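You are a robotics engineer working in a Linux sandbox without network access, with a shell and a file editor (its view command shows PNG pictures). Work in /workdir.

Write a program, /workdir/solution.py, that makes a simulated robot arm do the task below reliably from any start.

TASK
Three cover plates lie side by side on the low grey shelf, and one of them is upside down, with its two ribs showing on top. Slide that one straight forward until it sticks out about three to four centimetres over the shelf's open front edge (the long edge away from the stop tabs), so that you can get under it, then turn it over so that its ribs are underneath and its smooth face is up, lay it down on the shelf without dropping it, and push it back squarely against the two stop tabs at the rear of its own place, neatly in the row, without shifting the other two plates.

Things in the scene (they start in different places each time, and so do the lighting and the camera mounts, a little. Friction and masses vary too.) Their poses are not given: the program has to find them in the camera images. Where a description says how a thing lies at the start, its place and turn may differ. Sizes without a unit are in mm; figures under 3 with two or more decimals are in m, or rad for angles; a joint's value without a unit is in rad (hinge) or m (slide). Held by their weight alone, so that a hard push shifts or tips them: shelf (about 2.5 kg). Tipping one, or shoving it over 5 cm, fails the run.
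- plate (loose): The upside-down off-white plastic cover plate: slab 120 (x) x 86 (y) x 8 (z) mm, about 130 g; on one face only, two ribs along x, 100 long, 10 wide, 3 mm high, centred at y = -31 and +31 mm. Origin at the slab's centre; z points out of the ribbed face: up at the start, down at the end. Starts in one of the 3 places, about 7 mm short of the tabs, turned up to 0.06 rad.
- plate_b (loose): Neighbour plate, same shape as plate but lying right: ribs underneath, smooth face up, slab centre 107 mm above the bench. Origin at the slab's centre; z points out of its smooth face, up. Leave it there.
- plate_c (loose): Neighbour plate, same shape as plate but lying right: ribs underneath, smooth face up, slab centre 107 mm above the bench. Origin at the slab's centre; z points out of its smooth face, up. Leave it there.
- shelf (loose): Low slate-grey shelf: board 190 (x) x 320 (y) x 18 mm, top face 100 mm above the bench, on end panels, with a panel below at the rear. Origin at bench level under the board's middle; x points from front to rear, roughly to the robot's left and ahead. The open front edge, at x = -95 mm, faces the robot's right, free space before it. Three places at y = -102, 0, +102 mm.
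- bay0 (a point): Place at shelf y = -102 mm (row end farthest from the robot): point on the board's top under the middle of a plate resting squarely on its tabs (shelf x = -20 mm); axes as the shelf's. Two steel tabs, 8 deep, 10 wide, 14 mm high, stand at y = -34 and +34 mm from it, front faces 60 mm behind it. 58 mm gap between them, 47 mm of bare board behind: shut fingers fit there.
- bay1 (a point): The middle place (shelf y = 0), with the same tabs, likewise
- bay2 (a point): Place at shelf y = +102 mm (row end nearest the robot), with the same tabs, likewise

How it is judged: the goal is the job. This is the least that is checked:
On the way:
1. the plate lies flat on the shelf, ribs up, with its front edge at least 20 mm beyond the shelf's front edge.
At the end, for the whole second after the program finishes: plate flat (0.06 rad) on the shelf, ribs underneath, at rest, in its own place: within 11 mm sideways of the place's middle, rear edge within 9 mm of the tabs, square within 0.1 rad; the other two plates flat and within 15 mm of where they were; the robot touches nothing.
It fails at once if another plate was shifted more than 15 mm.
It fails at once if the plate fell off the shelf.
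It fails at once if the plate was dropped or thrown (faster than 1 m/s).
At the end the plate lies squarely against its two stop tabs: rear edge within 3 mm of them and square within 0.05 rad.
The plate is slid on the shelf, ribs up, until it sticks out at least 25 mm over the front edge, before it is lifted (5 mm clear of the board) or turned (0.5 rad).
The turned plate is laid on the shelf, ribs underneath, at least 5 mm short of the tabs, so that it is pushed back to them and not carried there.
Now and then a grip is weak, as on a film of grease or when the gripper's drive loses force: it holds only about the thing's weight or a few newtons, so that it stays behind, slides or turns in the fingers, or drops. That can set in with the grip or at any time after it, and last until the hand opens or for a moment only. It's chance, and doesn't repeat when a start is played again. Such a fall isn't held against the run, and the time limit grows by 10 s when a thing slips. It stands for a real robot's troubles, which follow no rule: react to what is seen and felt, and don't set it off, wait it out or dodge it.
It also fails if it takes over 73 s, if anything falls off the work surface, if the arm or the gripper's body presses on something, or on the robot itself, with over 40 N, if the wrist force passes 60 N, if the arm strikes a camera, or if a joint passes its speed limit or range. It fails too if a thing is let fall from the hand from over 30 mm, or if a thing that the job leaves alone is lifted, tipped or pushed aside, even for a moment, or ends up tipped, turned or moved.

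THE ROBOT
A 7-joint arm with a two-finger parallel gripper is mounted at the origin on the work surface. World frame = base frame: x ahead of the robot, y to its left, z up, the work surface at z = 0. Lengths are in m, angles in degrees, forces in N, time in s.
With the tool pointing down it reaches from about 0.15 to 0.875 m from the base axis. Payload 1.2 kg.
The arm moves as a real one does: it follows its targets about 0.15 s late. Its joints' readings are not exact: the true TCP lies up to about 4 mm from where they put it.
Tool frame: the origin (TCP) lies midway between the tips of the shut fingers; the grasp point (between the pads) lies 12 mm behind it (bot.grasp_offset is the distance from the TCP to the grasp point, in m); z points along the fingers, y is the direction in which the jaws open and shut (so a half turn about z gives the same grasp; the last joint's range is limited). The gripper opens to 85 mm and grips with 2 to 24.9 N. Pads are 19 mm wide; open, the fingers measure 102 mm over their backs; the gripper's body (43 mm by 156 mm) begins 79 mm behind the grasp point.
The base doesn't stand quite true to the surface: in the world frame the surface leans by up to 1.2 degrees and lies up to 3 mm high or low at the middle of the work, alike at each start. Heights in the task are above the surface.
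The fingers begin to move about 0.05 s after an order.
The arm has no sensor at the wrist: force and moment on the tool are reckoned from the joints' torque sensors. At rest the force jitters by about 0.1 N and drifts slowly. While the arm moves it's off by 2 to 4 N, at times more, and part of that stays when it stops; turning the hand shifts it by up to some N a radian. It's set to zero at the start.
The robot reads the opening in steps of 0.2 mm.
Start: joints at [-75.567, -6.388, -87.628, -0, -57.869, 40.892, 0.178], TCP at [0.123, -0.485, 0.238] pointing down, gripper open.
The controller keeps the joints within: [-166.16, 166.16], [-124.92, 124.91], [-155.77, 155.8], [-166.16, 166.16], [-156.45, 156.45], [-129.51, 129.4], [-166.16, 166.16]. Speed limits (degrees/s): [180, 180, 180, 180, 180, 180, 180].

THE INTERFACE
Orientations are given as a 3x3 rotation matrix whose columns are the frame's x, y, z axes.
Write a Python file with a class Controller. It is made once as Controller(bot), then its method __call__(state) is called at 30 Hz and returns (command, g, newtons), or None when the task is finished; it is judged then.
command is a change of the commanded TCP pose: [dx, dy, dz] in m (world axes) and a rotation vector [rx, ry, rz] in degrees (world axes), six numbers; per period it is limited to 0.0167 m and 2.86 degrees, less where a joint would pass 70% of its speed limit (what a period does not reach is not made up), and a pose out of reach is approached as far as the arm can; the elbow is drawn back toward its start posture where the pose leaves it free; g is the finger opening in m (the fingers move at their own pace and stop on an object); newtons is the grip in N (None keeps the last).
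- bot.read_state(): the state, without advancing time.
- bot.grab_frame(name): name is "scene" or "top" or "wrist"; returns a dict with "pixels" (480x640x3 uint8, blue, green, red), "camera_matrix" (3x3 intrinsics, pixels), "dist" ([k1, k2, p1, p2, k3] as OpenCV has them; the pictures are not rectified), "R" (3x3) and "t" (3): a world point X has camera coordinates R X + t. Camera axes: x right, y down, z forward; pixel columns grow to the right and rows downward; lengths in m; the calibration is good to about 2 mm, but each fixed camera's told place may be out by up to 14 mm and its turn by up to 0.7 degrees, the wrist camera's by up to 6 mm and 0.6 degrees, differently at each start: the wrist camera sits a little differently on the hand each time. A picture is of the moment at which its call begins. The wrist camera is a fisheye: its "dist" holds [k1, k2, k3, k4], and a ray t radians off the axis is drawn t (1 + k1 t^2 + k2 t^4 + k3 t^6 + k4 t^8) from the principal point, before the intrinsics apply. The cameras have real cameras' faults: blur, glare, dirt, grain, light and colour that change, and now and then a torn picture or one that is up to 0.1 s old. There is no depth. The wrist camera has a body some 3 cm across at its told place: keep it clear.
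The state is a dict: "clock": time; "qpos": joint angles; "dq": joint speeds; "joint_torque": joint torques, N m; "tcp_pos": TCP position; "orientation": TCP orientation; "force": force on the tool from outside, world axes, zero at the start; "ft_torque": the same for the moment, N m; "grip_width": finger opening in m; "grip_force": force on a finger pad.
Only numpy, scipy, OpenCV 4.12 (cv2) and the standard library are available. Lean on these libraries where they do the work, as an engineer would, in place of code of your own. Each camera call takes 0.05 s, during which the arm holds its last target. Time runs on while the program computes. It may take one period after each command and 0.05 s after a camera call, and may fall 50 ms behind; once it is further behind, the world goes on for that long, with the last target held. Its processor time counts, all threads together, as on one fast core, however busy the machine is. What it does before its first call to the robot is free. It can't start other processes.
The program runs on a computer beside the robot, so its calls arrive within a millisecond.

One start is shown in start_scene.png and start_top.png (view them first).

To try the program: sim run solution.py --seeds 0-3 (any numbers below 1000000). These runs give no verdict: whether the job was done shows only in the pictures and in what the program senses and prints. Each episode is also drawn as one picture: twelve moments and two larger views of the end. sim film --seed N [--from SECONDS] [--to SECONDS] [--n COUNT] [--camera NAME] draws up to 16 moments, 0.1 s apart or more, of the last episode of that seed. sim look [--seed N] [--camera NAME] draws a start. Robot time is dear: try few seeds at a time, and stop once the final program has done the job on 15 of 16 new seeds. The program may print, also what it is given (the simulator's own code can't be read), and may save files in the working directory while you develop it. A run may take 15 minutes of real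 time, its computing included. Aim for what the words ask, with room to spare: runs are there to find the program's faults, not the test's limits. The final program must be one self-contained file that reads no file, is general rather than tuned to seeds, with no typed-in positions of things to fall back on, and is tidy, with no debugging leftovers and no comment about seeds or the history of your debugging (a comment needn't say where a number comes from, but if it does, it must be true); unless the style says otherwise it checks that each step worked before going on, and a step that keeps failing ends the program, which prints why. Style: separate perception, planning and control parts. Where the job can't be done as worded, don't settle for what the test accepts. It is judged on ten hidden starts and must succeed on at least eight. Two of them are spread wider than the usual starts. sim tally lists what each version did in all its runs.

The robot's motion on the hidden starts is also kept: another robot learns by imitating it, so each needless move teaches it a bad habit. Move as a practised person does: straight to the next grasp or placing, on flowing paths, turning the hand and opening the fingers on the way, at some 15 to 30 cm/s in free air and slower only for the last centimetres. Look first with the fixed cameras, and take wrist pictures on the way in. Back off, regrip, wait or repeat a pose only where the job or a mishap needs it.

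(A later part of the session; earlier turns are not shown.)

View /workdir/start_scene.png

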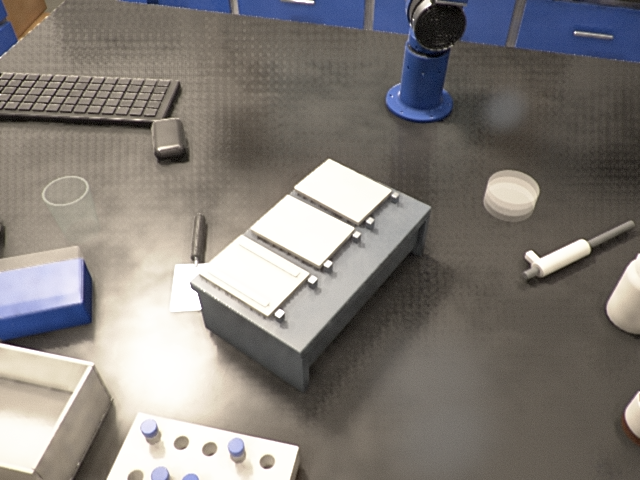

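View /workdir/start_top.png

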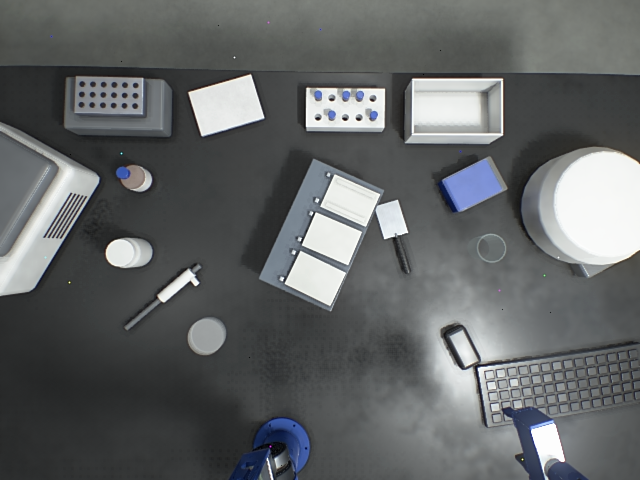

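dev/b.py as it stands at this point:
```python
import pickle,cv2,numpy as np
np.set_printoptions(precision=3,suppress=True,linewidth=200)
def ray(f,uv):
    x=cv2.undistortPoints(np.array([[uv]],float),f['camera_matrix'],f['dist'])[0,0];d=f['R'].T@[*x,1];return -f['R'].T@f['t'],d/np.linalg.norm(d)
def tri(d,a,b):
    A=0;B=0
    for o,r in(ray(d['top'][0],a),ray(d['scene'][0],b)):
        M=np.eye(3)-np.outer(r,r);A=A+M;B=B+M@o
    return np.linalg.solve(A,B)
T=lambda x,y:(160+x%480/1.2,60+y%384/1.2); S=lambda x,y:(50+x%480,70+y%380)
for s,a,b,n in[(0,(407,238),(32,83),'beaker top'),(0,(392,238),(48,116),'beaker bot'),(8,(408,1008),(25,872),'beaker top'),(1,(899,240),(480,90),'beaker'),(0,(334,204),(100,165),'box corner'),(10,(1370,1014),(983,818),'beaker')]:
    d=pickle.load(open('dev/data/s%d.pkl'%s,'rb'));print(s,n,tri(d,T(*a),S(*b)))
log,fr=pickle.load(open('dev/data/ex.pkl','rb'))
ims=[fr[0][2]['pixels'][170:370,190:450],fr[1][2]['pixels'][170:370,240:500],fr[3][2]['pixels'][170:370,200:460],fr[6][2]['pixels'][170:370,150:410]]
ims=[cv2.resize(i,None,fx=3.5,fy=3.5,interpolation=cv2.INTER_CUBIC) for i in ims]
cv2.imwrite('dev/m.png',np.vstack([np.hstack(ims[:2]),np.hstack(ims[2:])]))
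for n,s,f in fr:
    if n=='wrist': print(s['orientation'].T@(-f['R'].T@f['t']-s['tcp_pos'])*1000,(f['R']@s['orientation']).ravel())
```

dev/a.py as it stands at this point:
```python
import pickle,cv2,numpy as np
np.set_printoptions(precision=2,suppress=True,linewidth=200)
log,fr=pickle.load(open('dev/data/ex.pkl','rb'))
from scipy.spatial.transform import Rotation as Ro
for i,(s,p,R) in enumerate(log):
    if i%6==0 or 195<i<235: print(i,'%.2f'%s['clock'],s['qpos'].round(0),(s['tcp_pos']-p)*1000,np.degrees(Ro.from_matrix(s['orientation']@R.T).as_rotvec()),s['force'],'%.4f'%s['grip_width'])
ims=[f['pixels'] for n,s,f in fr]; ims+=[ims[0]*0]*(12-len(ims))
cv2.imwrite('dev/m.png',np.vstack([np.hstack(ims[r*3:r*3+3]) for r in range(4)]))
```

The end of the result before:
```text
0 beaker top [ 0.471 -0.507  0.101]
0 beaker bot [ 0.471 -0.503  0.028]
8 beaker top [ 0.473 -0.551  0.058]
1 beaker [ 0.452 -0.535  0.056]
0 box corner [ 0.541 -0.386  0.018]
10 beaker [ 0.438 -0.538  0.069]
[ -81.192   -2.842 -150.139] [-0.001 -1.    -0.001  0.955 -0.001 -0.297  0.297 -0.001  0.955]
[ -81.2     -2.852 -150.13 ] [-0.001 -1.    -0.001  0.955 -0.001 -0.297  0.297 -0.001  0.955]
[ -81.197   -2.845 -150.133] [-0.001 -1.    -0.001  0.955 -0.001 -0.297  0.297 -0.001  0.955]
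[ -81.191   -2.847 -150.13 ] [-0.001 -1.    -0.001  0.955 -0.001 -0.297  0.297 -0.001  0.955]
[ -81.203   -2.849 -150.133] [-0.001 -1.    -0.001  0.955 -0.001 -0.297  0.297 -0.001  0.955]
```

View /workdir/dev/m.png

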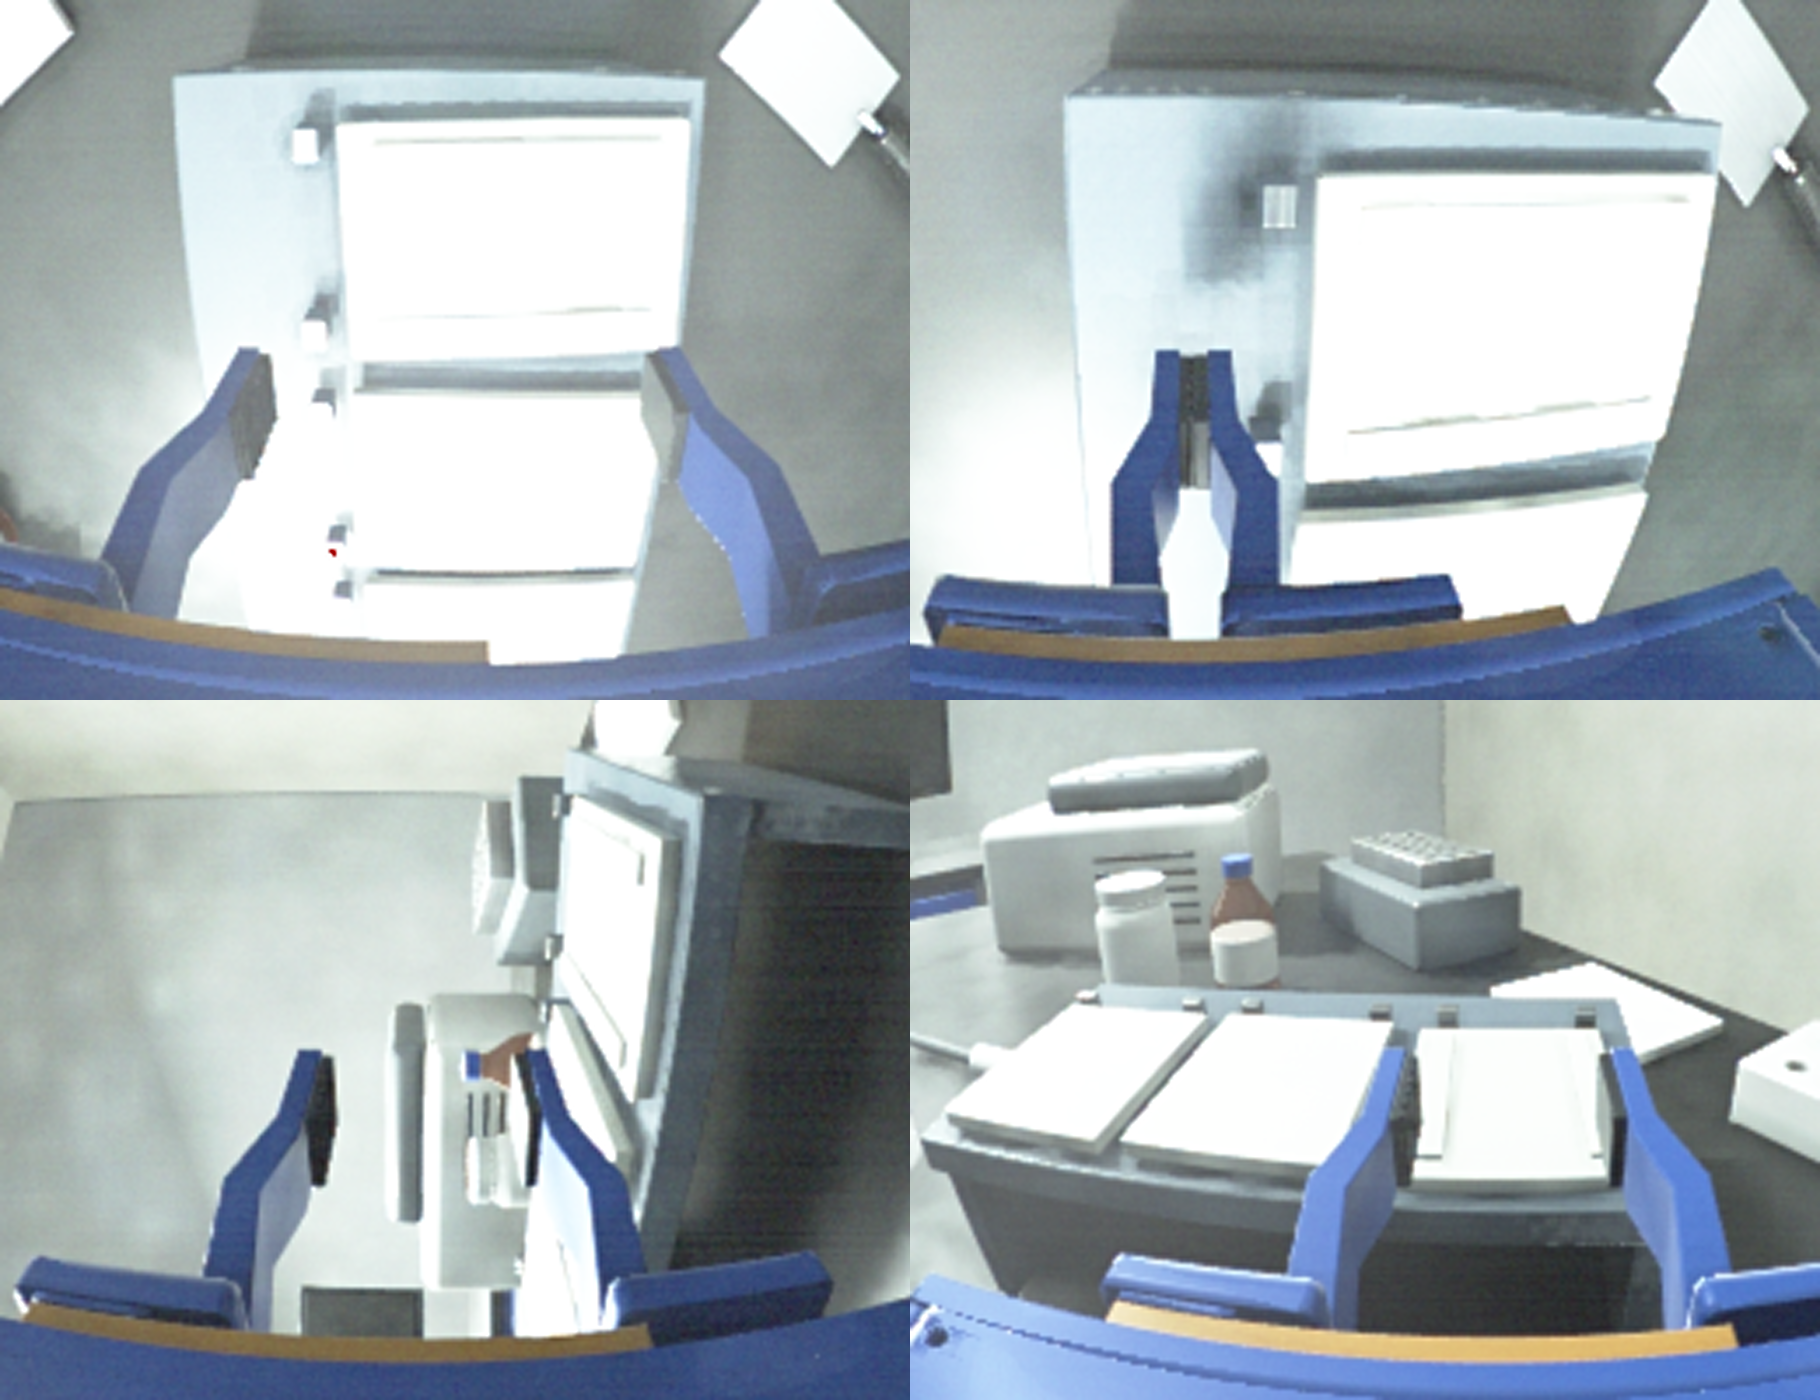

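```bash
cd /workdir; cat > dev/b.py <<'E'
import pickle,cv2,numpy as np
ims=[]
for i in range(12):
    d=pickle.load(open('dev/data/s%d.pkl'%i,'rb'));f=d['wrist'][0];s=d['state']
    P=np.array([[x,y,z] for x in(-.0095,.0095) for y in(-.0508,-.0423,.0423,.0508) for z in(0,-.024)])@s['orientation'].T+s['tcp_pos']
    uv=cv2.fisheye.projectPoints(P[None],cv2.Rodrigues(f['R'])[0],f['t'],f['camera_matrix'],f['dist'])[0][0]
    im=cv2.resize(f['pixels'][250:330,225:415],None,fx=5,fy=5,interpolation=cv2.INTER_CUBIC); im=(255*(im/255.)**.6).astype(np.uint8)
    for u in uv: cv2.circle(im,tuple(((u-[225,250]+.5)*5).astype(int)),2,(0,0,255),-1)
    ims.append(im)
cv2.imwrite('dev/m.png',np.vstack([np.hstack(ims[r*2:r*2+2]) for r in range(5)]))
print(d['go'])
E
python3 dev/b.py
```

View /workdir/dev/m.png

```text
0.0115
```

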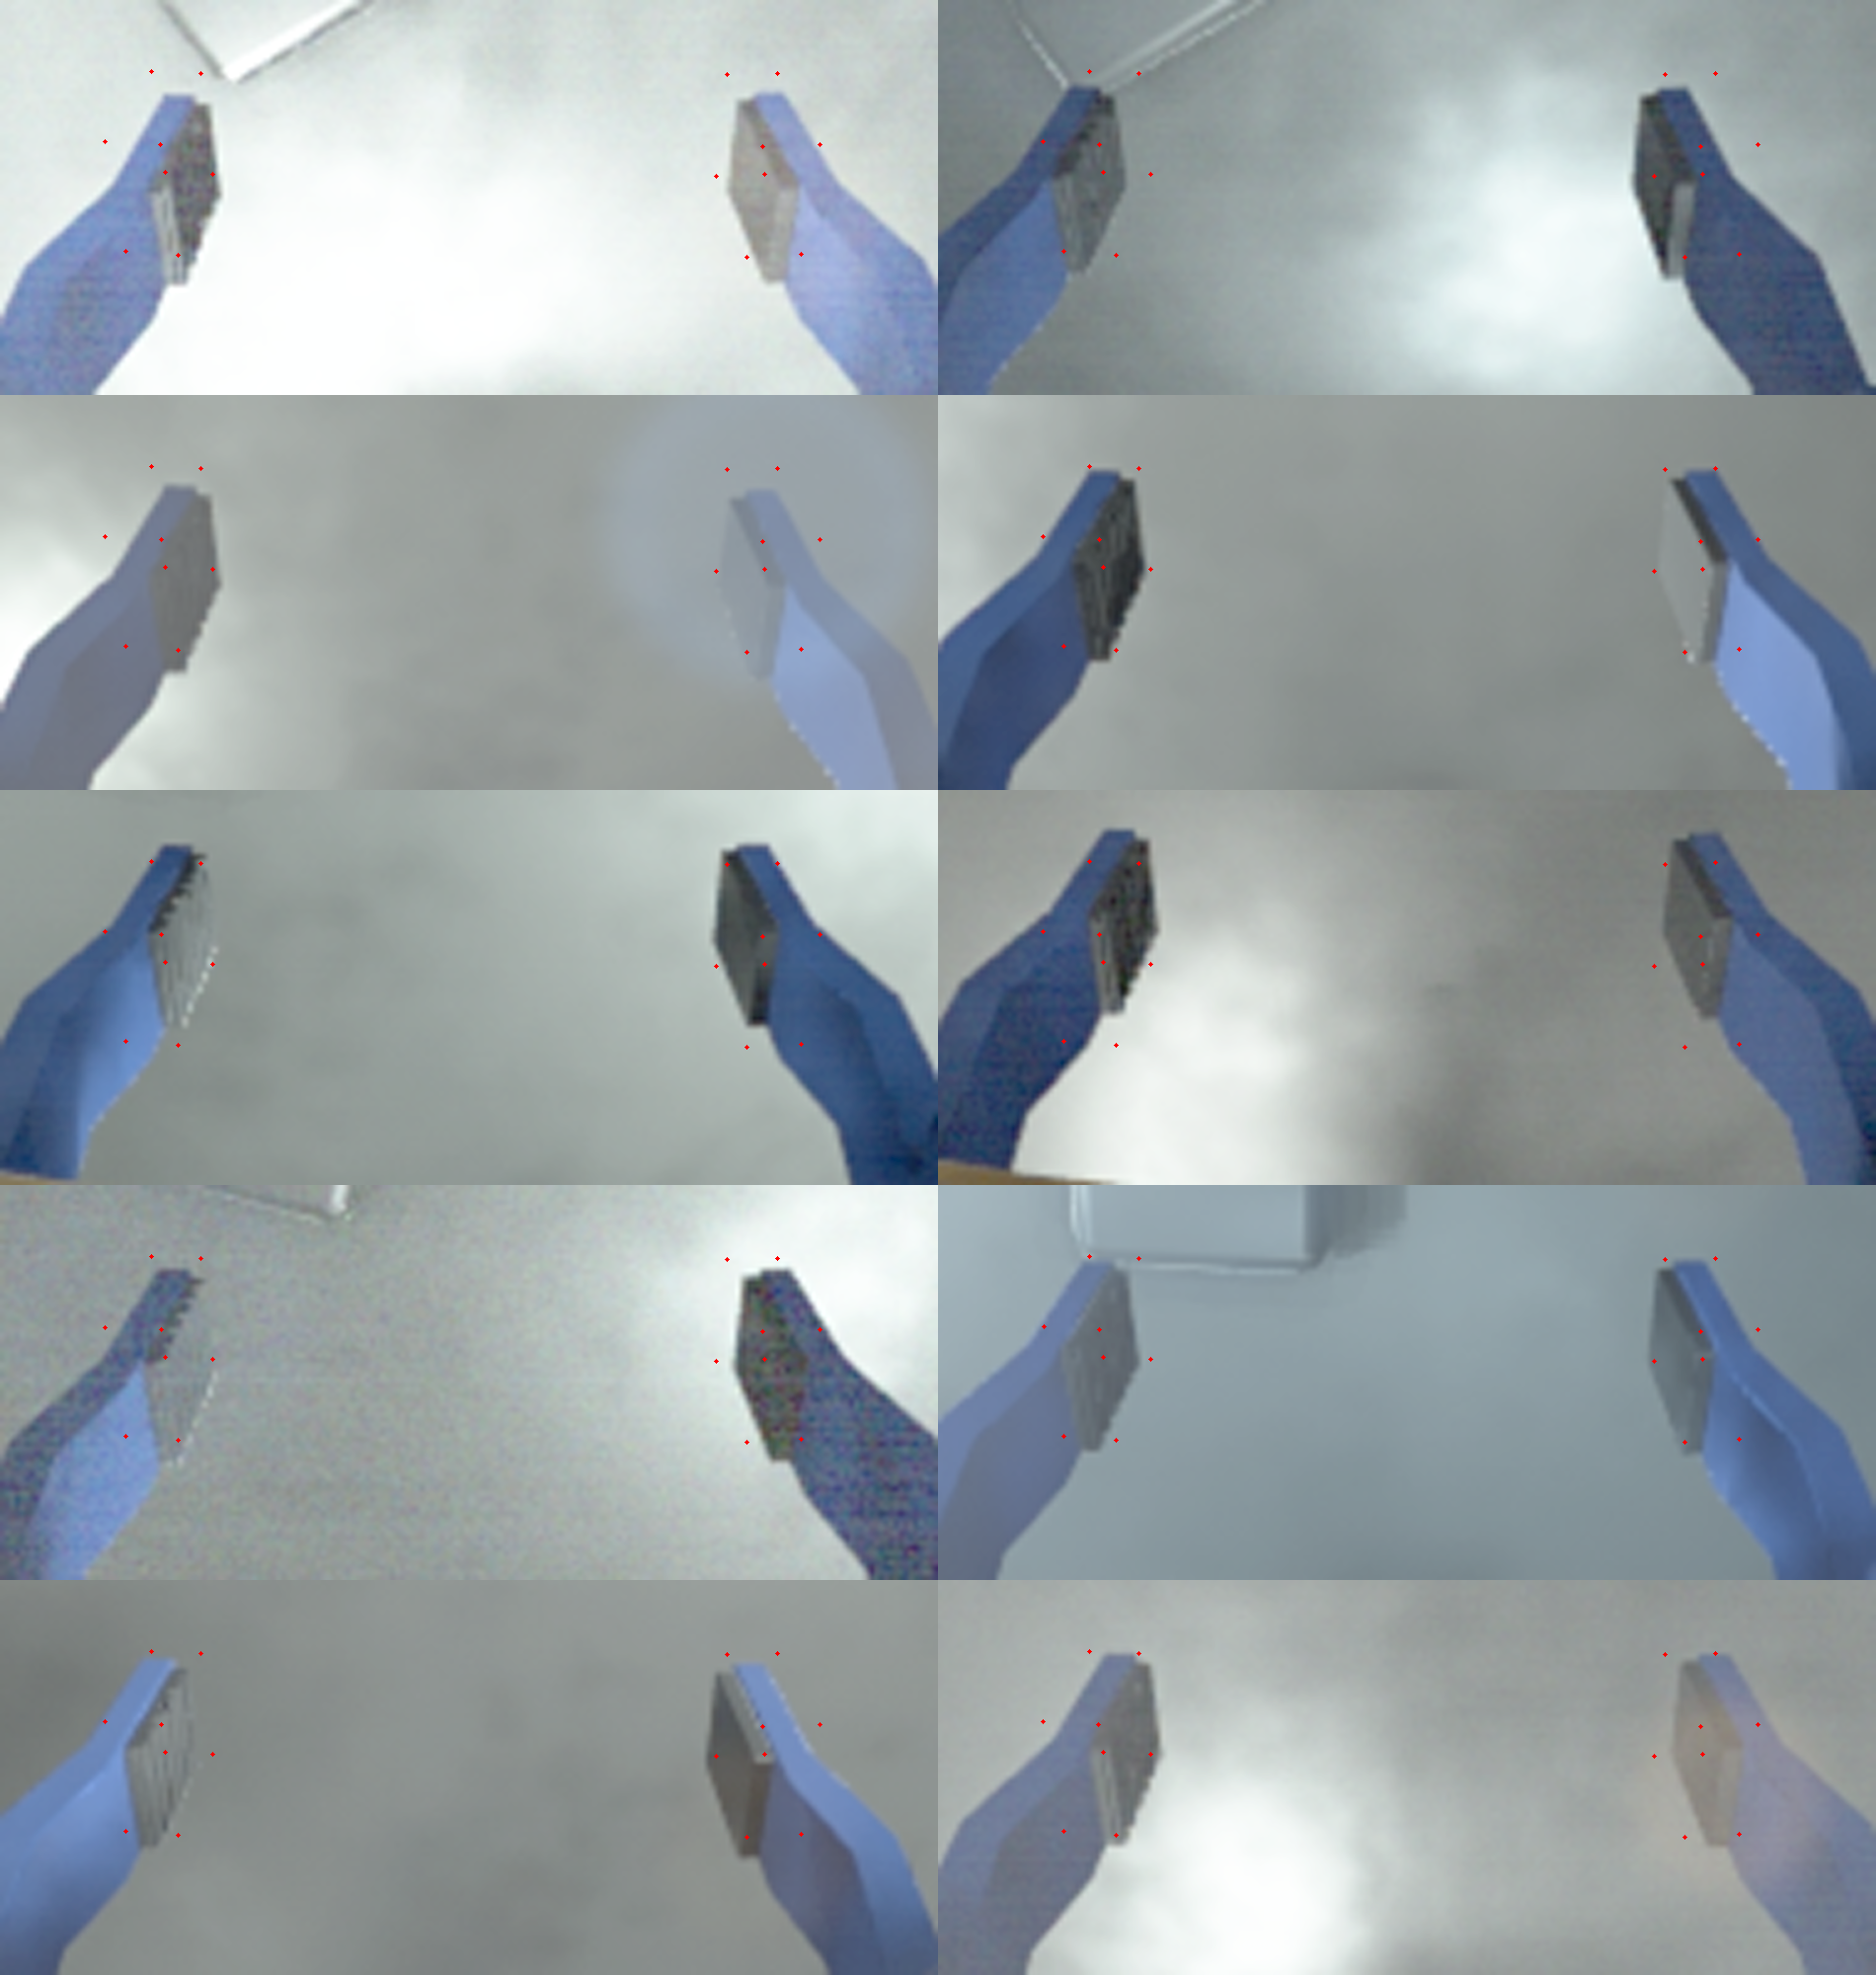

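```bash
cd /workdir; cat > dev/p1.py <<'E'
"""Turn over the upside-down cover plate on the shelf and push it back against its tabs.

Perception  fits the known outlines of shelf, plates and fingertips to the pictures and keeps one
            estimate of all poses, the errors of the camera mounts and of the arm included.
Planning    lays out hand paths from that estimate.
Control     follows the paths, feels for contacts, and checks each step before the next.

Units are m, rad, s and N. The shelf frame used here lies in the middle of the board's top face:
x from front to rear, y along the row, z up.
"""
from collections import deque, namedtuple

import cv2
import numpy as np
from scipy.interpolate import BSpline
from scipy.spatial.transform import Rotation

cv2.setNumThreads(1)

# ------------------------------------------------------------------------------------------------
# Sizes
# ------------------------------------------------------------------------------------------------

MM = 1e-3
BOARD_HALF = np.array([95, 160, 9]) * MM
BOARD_HEIGHT = 100 * MM
FRONT_X = -BOARD_HALF[0]
TAB_X = 40 * MM                             # front faces of the stop tabs
BAY_Y = np.array([-102, 0, 102]) * MM
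PLATE_HALF = np.array([60, 43, 4]) * MM
RIB_HEIGHT = 3 * MM
RIB_Y = np.array([26, 36]) * MM             # inner and outer flank
HOME_X = TAB_X - PLATE_HALF[0]              # centre of a plate that rests on its tabs
START_GAP = 7 * MM                          # the upside-down plate starts this short of them
RIBS_UP_Z = PLATE_HALF[2]
RIBS_DOWN_Z = PLATE_HALF[2] + RIB_HEIGHT
FINGER_THICK = 8.5 * MM
FINGER_HALF_WIDTH = 9.5 * MM
PERIOD = 1 / 30
EX, EY, EZ = np.eye(3)


def turn(rotvec):
    return cv2.Rodrigues(np.asarray(rotvec, float))[0]


def rotvec(R):
    return Rotation.from_matrix(R).as_rotvec()


class Pose(namedtuple("Pose", "R p")):
    """A rigid frame; a @ b is frame b, given in a, seen from a's parent."""

    def __matmul__(self, other):
        return Pose(self.R @ other.R, self.R @ other.p + self.p)

    def inverse(self):
        return Pose(self.R.T, -self.R.T @ self.p)

    def apply(self, points):
        return points @ self.R.T + self.p

    def moved(self, shift, rotation=(0, 0, 0)):
        """Shifted and turned about its own origin, both in the parent's axes."""
        return Pose(turn(rotation) @ self.R, self.p + shift)

    @property
    def yaw(self):
        return np.arctan2(self.R[1, 0], self.R[0, 0])


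def level_pose(x, y, z, yaw=0.0):
    return Pose(turn(yaw * EZ), np.array([x, y, z], float))


def hand_pose(state):
    return Pose(np.asarray(state["orientation"]), np.asarray(state["tcp_pos"]))


class Failure(Exception):
    """A step went wrong beyond repair; the message says why."""


# ------------------------------------------------------------------------------------------------
# Perception
# ------------------------------------------------------------------------------------------------

class Picture:
    """One camera frame, with the arm's pose and motion at that moment."""

    def __init__(self, name, frame, state, velocity=np.zeros(6)):
        self.name = name
        self.pixels = frame["pixels"]
        self.grey = cv2.cvtColor(self.pixels, cv2.COLOR_BGR2GRAY).astype(np.float32)
        self.K, self.dist = np.asarray(frame["camera_matrix"]), np.asarray(frame["dist"])
        self.told = Pose(np.asarray(frame["R"]), np.asarray(frame["t"])).inverse()
        self.hand, self.opening, self.velocity = hand_pose(state), state["grip_width"], velocity

    def project(self, camera, points):
        """Pixel positions of world points, for the camera standing at the given pose."""
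        local = camera.inverse().apply(points)
        xy, z, k = local[..., :2], local[..., 2:], self.dist
        if self.name == "wrist":
            r = np.linalg.norm(xy, axis=-1, keepdims=True) + 1e-12
            t = np.arctan2(r, z)
            xy = xy / r * t * np.polyval([k[3], k[2], k[1], k[0], 1], t * t)
        else:
            xy = xy / z
            x, y = xy[..., :1], xy[..., 1:]
            r2 = np.minimum(x * x + y * y, 1.0)
            xy = (xy * (np.polyval([k[4], k[1], k[0], 1], r2) + 2 * (k[2] * y + k[3] * x))
                  + r2 * [k[3], k[2]])
        return xy * np.diag(self.K)[:2] + self.K[:2, 2]


def sample(image, uv):
    flat = uv.reshape(uv.shape[0], -1, 2).astype(np.float32)
    values = cv2.remap(image, flat, None, cv2.INTER_LINEAR, borderMode=cv2.BORDER_REPLICATE)
    return values.reshape(uv.shape[:-1])


def band_pass(image):
    return cv2.GaussianBlur(image, (0, 0), 0.8) - cv2.GaussianBlur(image, (0, 0), 2.5)


class PlanView:
    """Template search in pictures redrawn as seen from straight above a plane."""

    def __init__(self, cell, radius, boxes, yaws):
        """boxes: (brightness, x, y, half length, half width) of the pattern's parts."""
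        self.cell, self.yaws, self.half = cell, yaws, int(radius / cell)
        axis = np.arange(-self.half, self.half + 1) * cell
        grid = np.dstack(np.meshgrid(axis, axis))
        self.templates = []
        for yaw in yaws:
            local = grid @ turn(yaw * EZ)[:2, :2]
            drawn = sum(box[0] * np.clip((box[3:] - abs(local - box[1:3])) / cell + 0.5, 0, 1).prod(-1)
                        for box in np.array(boxes))
            template = band_pass(drawn.astype(np.float32))
            self.templates.append(template / abs(template).sum())

    def scores(self, views, plane, reach):
        """Match per view, yaw, row and column, up to reach (x, y) from the plane's origin."""
        nx, ny = (np.array(reach) / self.cell).astype(int) + self.half
        x, y = np.meshgrid(np.arange(-nx, nx + 1) * self.cell, np.arange(-ny, ny + 1) * self.cell)
        points = plane.apply(np.dstack([x, y, 0 * x]))
        result = []
        for picture, camera in views:
            plan = band_pass(sample(cv2.GaussianBlur(picture.grey, (0, 0), 0.8),
                                    picture.project(camera, points)))
            plan /= np.sqrt(cv2.GaussianBlur(plan * plan, (0, 0), 4) + 9)
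            result.append([cv2.matchTemplate(plan, t, cv2.TM_CCORR) for t in self.templates])
        return np.array(result)

    def best(self, score, plane):
        k, row, col = np.unravel_index(score.argmax(), score.shape)
        x, y = (col - score.shape[2] // 2) * self.cell, (row - score.shape[1] // 2) * self.cell
        return plane @ level_pose(x, y, 0, self.yaws[k]), score.max()


def box_outline(half, piece):
    """A box's top edges in short pieces: middles, half spans and outward directions."""
    middles, spans, outward = [], [], []
    for along, across in ((0, 1), (1, 0)):
        count = round(2 * half[along] / piece)
        span = (half[along] - 4 * MM) / count
        for side in (-1, 1):
            for k in range(count):
                middle = half * (side * np.eye(3)[across] + EZ)
                middle[along] = (2 * k + 1 - count) * span
                middles.append(middle)
                spans.append(span * np.eye(3)[along])
                outward.append(side * np.eye(3)[across])
    return np.array(middles), np.array(spans), np.array(outward)


def finger_outline(opening):
    """The same for the fingertips' backs and ends as the wrist camera sees them (tool frame)."""
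    middles, spans, outward = [], [], []
    for side in (-1, 1):
        back = side * (opening / 2 + FINGER_THICK)
        for z in (-5 * MM, -11 * MM, -17 * MM):
            middles.append([-FINGER_HALF_WIDTH, back, z])
            spans.append(3 * MM * EZ)
            outward.append(side * EY)
        for inset in (1.8 * MM, 3.4 * MM):
            middles.append([-FINGER_HALF_WIDTH, back - side * inset, 0])
            spans.append(0.8 * MM * EY)
            outward.append(EZ)
    return np.array(middles), np.array(spans), np.array(outward)


def hidden_by_box(eye, points, box, half):
    """Which points have the box between them and the eye."""
    inverse = box.inverse()
    origin = inverse.apply(eye)
    direction = inverse.apply(points) - origin + 1e-12
    a, b = (-half - origin) / direction, (half - origin) / direction
    enter, leave = np.minimum(a, b).max(-1), np.maximum(a, b).min(-1)
    return (enter < leave) & (enter < 1) & (leave > 0)


def hand_boxes(opening):
    """Boxes (tool frame) that enclose the fingers, the gripper's body and the wrist."""
    boxes = [((0, 0, -0.120), (0.026, 0.084, 0.040)), ((0, 0, -0.240), (0.035, 0.035, 0.090))]
    for side in (-1, 1):
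        boxes.append(((0, side * (opening / 2 + 0.004), -0.012), (0.013, 0.008, 0.016)))
        boxes.append(((0, side * (opening / 2 + 0.008), -0.055), (0.016, 0.012, 0.030)))
    return [(level_pose(*centre), np.array(half)) for centre, half in boxes]


# Edge pieces to look for: on which body, where on it, the sign of the brightness step going
# outward (0: either), and how far the seen edge may be off the modelled one, in pixels.
Edges = namedtuple("Edges", "body middle span outward sign sigma")

PLATES, (SHELF, TOP, SCENE, MOUNT, HAND) = range(3), range(3, 8)
BLOOM, AGE = 48, 49


def block(body):
    return slice(6 * body, 6 * body + 6)


class Estimate:
    """Iterated Kalman filter over the poses of everything that matters.

    Each body has six numbers, a shift and a turn of its nominal pose: the plates (on the shelf),
    the shelf, the two fixed cameras, the wrist camera (on the hand) and the hand (against the
    joints' readings). Two more belong to the current picture alone: how far bright things
    bloom, and how old it is.
    """

    HAND_SIGMA = np.r_[[2 * MM] * 3, [0.005] * 3]

    def __init__(self, shelf):
        self.x, self.P = np.zeros(50), np.eye(50)
        self.nominal = {}
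        self.last_hand = None
        self.restart(SHELF, [0.03, 0.03, 0.003, 0.012, 0.012, 0.06], shelf)
        for bay in PLATES:
            self.restart(bay, [4 * MM, 2 * MM, 1.5 * MM, 1e-3, 1e-3, 0.03],
                         level_pose(HOME_X - START_GAP / 2, BAY_Y[bay], (RIBS_UP_Z + RIBS_DOWN_Z) / 2))
        for camera in (TOP, SCENE):
            self.restart(camera, [8 * MM] * 3 + [0.007] * 3)
        self.restart(MOUNT, [3.5 * MM] * 3 + [0.006] * 3)
        self.restart(HAND, self.HAND_SIGMA)

    def _forget(self, indices, sigma):
        self.x[indices] = self.P[indices, :] = self.P[:, indices] = 0
        self.P[indices, indices] = np.diag(np.square(sigma))

    def restart(self, body, sigma, nominal=None):
        self._forget(block(body), sigma)
        self.nominal[body] = nominal

    def constrain(self, row, error, sigma):
        """Take in a measurement which says that row . (change of the numbers) = error."""
        gain = self.P @ row / (row @ self.P @ row + sigma ** 2)
        self.x += gain * error
        self.P -= np.outer(gain, row @ self.P)

    def follow_hand(self, hand):
        """The arm's error changes as the arm moves: what was learnt of it fades."""
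        if self.last_hand is not None:
            keep = np.exp(-np.linalg.norm(hand.p - self.last_hand.p) / 1.0
                          - np.linalg.norm(hand.R[:, 2] - self.last_hand.R[:, 2]) / 2.0)
            b = block(HAND)
            self.x[b] *= keep
            self.P[b, :] *= keep
            self.P[:, b] *= keep
            self.P[b, b] += np.diag((1 - keep ** 2) * self.HAND_SIGMA ** 2)
        self.last_hand = hand

    def corrected(self, body, nominal):
        numbers = self.x[block(body)]
        return nominal.moved(numbers[:3], numbers[3:])

    def pose(self, body):
        """The shelf in the world, or a plate on the shelf."""
        return self.corrected(body, self.nominal[body])

    def for_arm(self, pose):
        """A pose on the shelf as the joints' readings place it, near the hand."""
        error = self.x[block(HAND)]
        return (self.pose(SHELF) @ pose).moved(-error[:3], -error[3:])

    def _hand(self, picture):
        back = -self.x[AGE] * picture.velocity
        return self.corrected(HAND, picture.hand).moved(back[:3], back[3:])

    def camera(self, picture):
        if picture.name == "wrist":
            return self._hand(picture) @ self.corrected(MOUNT, picture.hand.inverse() @ picture.told)
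        return self.corrected(TOP if picture.name == "top" else SCENE, picture.told)

    def _frame(self, body, picture):
        if body == HAND:
            return self._hand(picture)
        return self.pose(SHELF) if body == SHELF else self.pose(SHELF) @ self.pose(body)

    def to_world(self, bodies, points, picture):
        result = np.empty_like(points)
        for body in set(bodies):
            result[bodies == body] = self._frame(body, picture).apply(points[bodies == body])
        return result

    def unobstructed(self, picture, points, bodies):
        """Which world points, lying on the given bodies, the picture shows."""
        camera, hand = self.camera(picture), self._hand(picture)
        uv = picture.project(camera, points)
        seen = ((uv > 8) & (uv < np.array(picture.grey.shape[::-1]) - 8)).all(-1)
        if picture.name == "wrist":
            seen &= np.linalg.norm(uv - picture.K[:2, 2], axis=-1) < 1.3 * picture.K[0, 0]
        for box, half in hand_boxes(picture.opening):
            seen &= ~hidden_by_box(camera.p, points, hand @ box, half)
        for bay in PLATES:
            seen &= (bodies == bay) | ~hidden_by_box(camera.p, points, self._frame(bay, picture),
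                                                     PLATE_HALF + 1.5 * MM)
        return seen

    def shelf_edges(self, picture, bodies):
        """The visible outlines of the given plates and of the board."""
        camera, parts = self.camera(picture), []
        for body in bodies:
            half = BOARD_HALF if body == SHELF else PLATE_HALF
            middle, span, outward = box_outline(half, 40 * MM if body == SHELF else 20 * MM)
            frame = self._frame(body, picture)
            eye = frame.inverse().apply(camera.p)
            if body == SHELF:
                middle[:, 2] = 0
                sign, sigma = 0, np.full(len(middle), 1.0)
            else:
                # Where a plate's flank shows, the outline is the flank's lower edge, less sharp.
                lower = middle - 2 * half[2] * EZ
                flank = ((eye - middle) * outward).sum(1) > 0
                depth = np.linalg.norm(picture.project(camera, frame.apply(middle))
                                       - picture.project(camera, frame.apply(lower)), axis=1)
                middle = np.where(flank[:, None], lower, middle)
                sign, sigma = -1, 0.5 + 0.3 * flank * np.minimum(depth, 5)
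            ones = np.ones(len(middle), int)
            parts.append((body * ones, middle, span, outward, sign * ones, sigma))
        edges = Edges(*map(np.concatenate, zip(*parts)))
        seen = np.ones(len(edges.body), bool)
        for end in (-1, 1):
            points = self.to_world(edges.body, edges.middle + end * edges.span, picture)
            seen &= self.unobstructed(picture, points, edges.body)
        return Edges(*(field[seen] for field in edges))

    def _find(self, picture, image, edges, slide, window):
        """Look for the edges near where they are expected, sliding them together first.

        Returns the pixels found, the edges' normals in the picture, and which ones were found.
        """
        camera = self.camera(picture)
        along = np.linspace(-1, 1, 7)[:, None]
        local = np.concatenate([edges.middle[:, None] + along * edges.span[:, None],
                                (edges.middle + MM * edges.outward)[:, None]], axis=1)
        uv = picture.project(camera, self.to_world(edges.body, local, picture))
        centre = uv[:, 3]
        normal = (uv[:, 6] - uv[:, 0])[:, ::-1] * [1, -1]
        normal /= np.linalg.norm(normal, axis=1, keepdims=True) + 1e-9
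        normal *= np.sign(((uv[:, 7] - centre) * normal).sum(1))[:, None]

        reach = int(1.5 * slide) + window + 2
        offsets = np.arange(-reach - 1, reach + 2)
        profile = sample(image, uv[:, :7, None] + offsets[:, None] * normal[:, None, None]).mean(1)
        step, offsets = profile[:, 2:] - profile[:, :-2], offsets[1:-1]
        step = np.where(edges.sign[:, None] == 0, abs(step), edges.sign[:, None] * step)

        rows = np.arange(len(step))
        shifts = np.mgrid[-slide:slide + 1, -slide:slide + 1].reshape(2, -1)
        across = normal @ shifts
        votes = cv2.blur(np.sqrt(np.maximum(step, 0)), (3, 1)) / edges.sigma[:, None]
        expected = across[:, votes[rows[:, None], np.rint(across).astype(int) + reach].sum(0).argmax()]

        distance = (offsets - expected[:, None]) / window
        peak = (step >= np.roll(step, 1, 1)) & (step > np.roll(step, -1, 1)) & (abs(distance) <= 1)
        merit = peak * step * np.exp(-distance ** 2)
        k = np.clip(merit.argmax(1), 1, len(offsets) - 2)
        before, at, after = step[rows, k - 1], step[rows, k], step[rows, k + 1]
        fraction = (before - after) / (2 * np.minimum(before - 2 * at + after, -1e-6))
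        found = (merit.max(1) > 0) & (at > 6)
        return centre + normal * (offsets[k] + np.clip(fraction, -1, 1))[:, None], normal, found

    def _linearise(self, picture, edges, pixels, normal):
        """Distances in pixels from the modelled edges to the found ones, and their Jacobian."""
        camera, shelf, hand = self.camera(picture), self.pose(SHELF), self._hand(picture)
        points = self.to_world(edges.body, edges.middle, picture)
        uv = picture.project(camera, points[:, None] + 1e-5 * np.vstack([np.zeros(3), np.eye(3)]))
        gradient = ((uv[:, 1:] - uv[:, :1]) * normal[:, None]).sum(-1) / 1e-5

        def twist(centre, axes=np.eye(3)):
            return np.hstack([gradient @ axes, np.cross(points - centre, gradient) @ axes])

        J = np.zeros((len(points), len(self.x)))
        on_shelf = (edges.body != HAND)[:, None]
        J[:, block(SHELF)] = on_shelf * twist(shelf.p)
        for bay in PLATES:
            J[:, block(bay)] = (edges.body == bay)[:, None] * twist(shelf.apply(self.pose(bay).p), shelf.R)
        if picture.name == "wrist":
            J[:, block(MOUNT)] = -twist(camera.p, hand.R)
            J[:, block(HAND)] = on_shelf * -twist(hand.p)
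            J[:, AGE] = -J[:, block(HAND)] @ picture.velocity
        else:
            J[:, block(TOP if picture.name == "top" else SCENE)] = -twist(camera.p)
        J[:, BLOOM] = -edges.sign
        return ((pixels - uv[:, 0]) * normal).sum(1) - J[:, BLOOM] * self.x[BLOOM], J

    def fit(self, picture, image, edges, slide):
        """Update the estimate from one picture; return per edge piece whether it fitted.

        A picture in which too few of them fit (torn, blinded, blocked) is left out.
        """
        if len(edges.body) < 8:
            return np.zeros(len(edges.body), bool)
        self._forget(slice(BLOOM, AGE + 1), [0.6, 0.04])
        prior, information = self.x.copy(), np.linalg.inv(self.P)
        for slide, window in ((slide, 5), (0, 3)):
            pixels, normal, found = self._find(picture, image, edges, slide, window)
            for tolerance in ((12, 4, 2) if slide else (2, 1.5)):
                error, J = self._linearise(picture, edges, pixels, normal)
                weight = found / (edges.sigma ** 2 + (error / tolerance) ** 2)
                total = information + J.T @ (weight[:, None] * J)
                self.x += np.linalg.solve(total, J.T @ (weight * error) - information @ (self.x - prior))
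        fitted = found & (abs(error) < 2 * edges.sigma)
        surprise = (self.x - prior) @ information @ (self.x - prior)
        if fitted.mean() < 0.55 or surprise > 60:
            self.x = prior
            return np.zeros(len(fitted), bool)
        self.P = np.linalg.inv(total)
        return fitted


class Perception:
    """Answers the task's questions about shelf and plates."""

    WORK_AREA = level_pose(0.52, 0, BOARD_HEIGHT + 10 * MM)     # middle of the area searched
    WORK_REACH = (0.26, 0.32)

    def __init__(self):
        plate = tuple(PLATE_HALF[:2])
        row = [(1, HOME_X - START_GAP / 2, y, *plate) for y in BAY_Y]
        self.shelf_search = PlanView(4 * MM, 0.205, row + [(0.25, 0, 0, *BOARD_HALF[:2])],
                                     np.radians(np.arange(0, 121, 4)))
        self.plate_search = PlanView(3 * MM, 0.09, [(1, 0, 0, *plate)], np.radians(np.arange(-48, 49, 4)))
        self.estimate = None
        self.bay = None

    def find_shelf(self, pictures):
        """Start the estimate from the fixed cameras' pictures; tell whether that worked."""
        scores = self.shelf_search.scores([(p, p.told) for p in pictures], self.WORK_AREA, self.WORK_REACH)
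        # The cameras disagree by centimetres, so each votes for the places around its matches too.
        slack = np.ones((9, 9), np.uint8)
        votes = sum(np.array([cv2.dilate(s, slack) + 0.2 * s for s in view]) for view in scores)
        found, _ = self.shelf_search.best(votes, self.WORK_AREA)
        self.estimate = Estimate(level_pose(*found.p[:2], BOARD_HEIGHT, found.yaw))
        return all([self.look(picture, 24) for picture in pictures])

    def look(self, picture, slide=8):
        """Refine the estimate with a picture of the shelf; tell whether it was usable."""
        estimate = self.estimate
        if picture.name == "wrist":
            estimate.follow_hand(picture.hand)
        edges = estimate.shelf_edges(picture, [*PLATES, SHELF])
        return estimate.fit(picture, picture.grey, edges, slide).sum() >= 20

    def look_at_fingers(self, picture):
        """Find how the wrist camera sits on the hand from where it shows the blue fingertips."""
        middle, span, outward = finger_outline(picture.opening)
        ones = np.ones(len(middle), int)
        not_blue = 2 * picture.pixels[..., 2].astype(np.float32) - picture.pixels[..., 0]
        edges = Edges(HAND * ones, middle, span, outward, ones, 0.9 * ones)
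        return self.estimate.fit(picture, not_blue, edges, 10).any()

    def rib_contrast(self, picture, bay):
        """How much more a plate's face is streaked where ribs would be than along its middle."""
        estimate = self.estimate
        y, x = np.meshgrid(np.arange(-38, 39) * MM, np.arange(-44, 45, 2) * MM)
        face = estimate.pose(SHELF) @ estimate.pose(bay)
        points = face.apply(np.dstack([x, y, 0 * x + PLATE_HALF[2] + RIB_HEIGHT / 2]))
        rows = estimate.unobstructed(picture, points, bay).all(1)
        if rows.sum() < 12:
            return 0.0
        profile = sample(picture.grey, picture.project(estimate.camera(picture), points[rows])).mean(0)
        streak = abs(2 * profile[4:-4] - profile[:-8] - profile[8:])
        distance = abs(y[0, 4:-4])
        flanks = streak[abs(distance - RIB_Y[0]) < 4.5 * MM].max()
        return np.log((flanks + 1.5) / (streak[distance < 15 * MM].max() + 1.5))

    def upside_down_odds(self, pictures):
        """Per place, evidence for the upside-down plate: ribs showing, and a gap to the tabs."""
        ribs = np.array([sum(self.rib_contrast(p, bay) for p in pictures) for bay in PLATES])
        x = np.array([self.estimate.pose(bay).p[0] for bay in PLATES])
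        return ribs + np.clip((np.median(x) - x) / (2.5 * MM), -1, 2.5)
E
cat > dev/t1.py <<'E'
import sys,pickle,time; sys.path.insert(0,'dev')
from p1 import *
np.set_printoptions(precision=1,suppress=True,linewidth=220)
def draw(e,p,bodies=[0,1,2,3],z=4):
    ed=e.shelf_edges(p,bodies); px,n,f=e._find(p,p.grey,ed,0,3); c=e.camera(p)
    A=p.project(c,e.to_world(ed.body,ed.middle-ed.span,p));B=p.project(c,e.to_world(ed.body,ed.middle+ed.span,p))
    o=np.clip(((A.max(0)+A.min(0))/2-[150,125]).astype(int),0,[340,230]); im=cv2.resize(p.pixels[o[1]:o[1]+250,o[0]:o[0]+300],None,fx=z,fy=z,interpolation=cv2.INTER_CUBIC)
    q=lambda u:tuple(((u-o+.5)*z-.5).round().astype(int))
    for a,b,u,ff in zip(A,B,px,f):
        cv2.line(im,q(a),q(b),(0,0,255),1)
        if ff: cv2.circle(im,q(u),2,(0,200,0),-1)
    return im
if __name__=='__main__':
  P=Perception(); ims=[]
  for i in range(12):
    d=pickle.load(open('dev/data/s%d.pkl'%i,'rb')); t0=time.process_time()
    ps=[Picture(n,d[n][0],d['state']) for n in('top','scene')]
    ok=P.find_shelf(ps); e=P.estimate; t1=time.process_time()
    okf=P.look_at_fingers(Picture('wrist',d['wrist'][0],d['state']))
    S=e.pose(SHELF)
    print(i,ok,'%.0fms'%((t1-t0)*1e3),S.p*1e3,np.degrees(e.x[21:23]),'%.1f'%np.degrees(S.yaw),*[np.r_[(e.pose(b).p-[HOME_X,BAY_Y[b],0])*1e3,np.degrees(e.pose(b).yaw)] for b in PLATES],'\n     ribs',*[np.array([P.rib_contrast(p,b) for b in PLATES]) for p in ps],P.upside_down_odds(ps),okf,e.x[36:39]*1e3)
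    if i in(0,5,9,11): ims.append(np.vstack([draw(e,p,z=3) for p in ps]))
  cv2.imwrite('dev/m.png',np.hstack(ims[2:]))
E
python3 dev/t1.py
```

View /workdir/dev/m.png

```text
0 True 171ms [535.1   9.  101.3] [0.6 0.2] 51.5 [-7.3  1.7  4.8  1.8] [-6.8  2.9  7.5 -1.4] [-7.  -1.   7.6 -0.8] 
     ribs [ 2.2 -0.   0.2] [3.8 0.2 0.1] [6.1 0.  0.3] True [-3.5  1.7 -0.2]
1 True 148ms [569.5 -96.8  98.8] [ 0.7 -0.1] 56.6 [-7.3 -0.6  7.   1.1] [-8.5 -1.6  4.5  1.7] [-7.1  0.6  7.9 -0.2] 
     ribs [0.  1.4 0. ] [-0.1  2.6  0.3] [-0.1  4.5  0.2] True [-2.9 -3.7 -0.9]
2 True 94ms [515.3   6.7 100. ] [ 0.5 -0.2] 53.2 [-8.5  0.5  4.3 -2.4] [-8.4  1.8  7.1  0.9] [-9.6  1.8  7.1 -0.7] 
     ribs [ 2.1  0.1 -0.5] [3.5 0.2 0.4] [5.5 0.2 0.3] True [-4.4  0.8 -2.4]
3 True 87ms [590.5  64.9 100.4] [-0.5 -0.5] 63.6 [-9.  -1.2  7.   0.2] [-10.9   0.3   7.4   1.6] [-9.4  1.7  4.8 -2.1] 
     ribs [0.2 0.1 2.5] [0.  0.2 2.7] [0.1 0.8 5.2] True [-0.4  0.2  0.1]
4 True 112ms [573.5 -21.1  99.9] [ 0.5 -0.3] 60.9 [-7.5  0.1  6.8 -0.8] [-8.1  2.   8.4  0.9] [-5.9  2.   7.  -1.8] 
     ribs [-0.   0.   2.9] [-0.   0.1  3.2] [-0.1  0.4  5.4] True [ 0.2  0.1 -5.6]
5 True 84ms [551.2 -16.   99.8] [0.1 0. ] 52.5 [-7.5 -0.2  6.9 -0.9] [-9.4 -0.8  4.7 -2.1] [-7.4  0.7  8.4 -0.1] 
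     ribs [0.  0.8 0. ] [0.  3.2 0.4] [0.  4.8 0.4] True [ 3.1  1.3 -4.2]
6 True 101ms [537.4 -80.6  99.1] [ 0.6 -0.4] 64.8 [-9.8  1.6  7.6  1. ] [-9.2  1.5  4.9  0.5] [-7.9  0.3  8.1  1.5] 
     ribs [-0.   2.4 -0.2] [-0.1  2.5  0.1] [ 0.1  4.9 -0.6] True [-1.   1.6  2.2]
7 True 90ms [597.1 110.1 100.9] [ 0.1 -0.7] 56.4 [-7.8  0.2  8.  -0.8] [-9.1  2.6  9.2  0.2] [-8.8  0.1  7.5  2.1] 
     ribs [0.  0.1 2.9] [0.  0.1 3.3] [-0.4  0.3  6.3] True [-0.9 -1.4 -0.7]
8 True 91ms [551.7 -44.9 100. ] [ 0.  -0.4] 64.1 [-6.6  0.9  5.2 -1.8] [-8.7  0.9  7.8  0.3] [-7.   1.6  7.9  0.5] 
     ribs [ 2.6  0.  -0.1] [3.3 0.4 0.8] [5.7 1.1 0.7] True [-1.8 -2.  -0.8]
9 True 91ms [551.2  29.5 100.8] [ 0.3 -0.7] 67.1 [-9.5 -0.2  7.2 -1.3] [-7.5  2.3  5.1  2.9] [-9.6  1.2  8.7  1. ] 
     ribs [0. 0. 0.] [0.  3.1 0. ] [0.  2.3 0. ] True [-0.5  2.3 -0.5]
10 True 103ms [531.9 -32.9  99.8] [ 0.5 -0.4] 64.8 [-8.2 -0.8  4.5  0.3] [-7.4  0.8  7.8 -0.8] [-9.4  1.5  7.9  0.8] 
     ribs [ 2.7 -0.   0.1] [3.1 0.3 0.9] [ 5.8 -0.   1.4] True [-3.8 -3.4 -3.7]
11 True 85ms [555.5 -34.  100. ] [ 0.4 -0.1] 52.4 [-6.2  0.5  6.8  1. ] [-8.4  2.8  7.7  0.1] [-6.8 -0.8  5.6 -2.4] 
     ribs [0.  0.  1.8] [ 0.1 -0.1  2.7] [-0.2  0.5  4.4] True [-5.   1.6 -3.3]
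```

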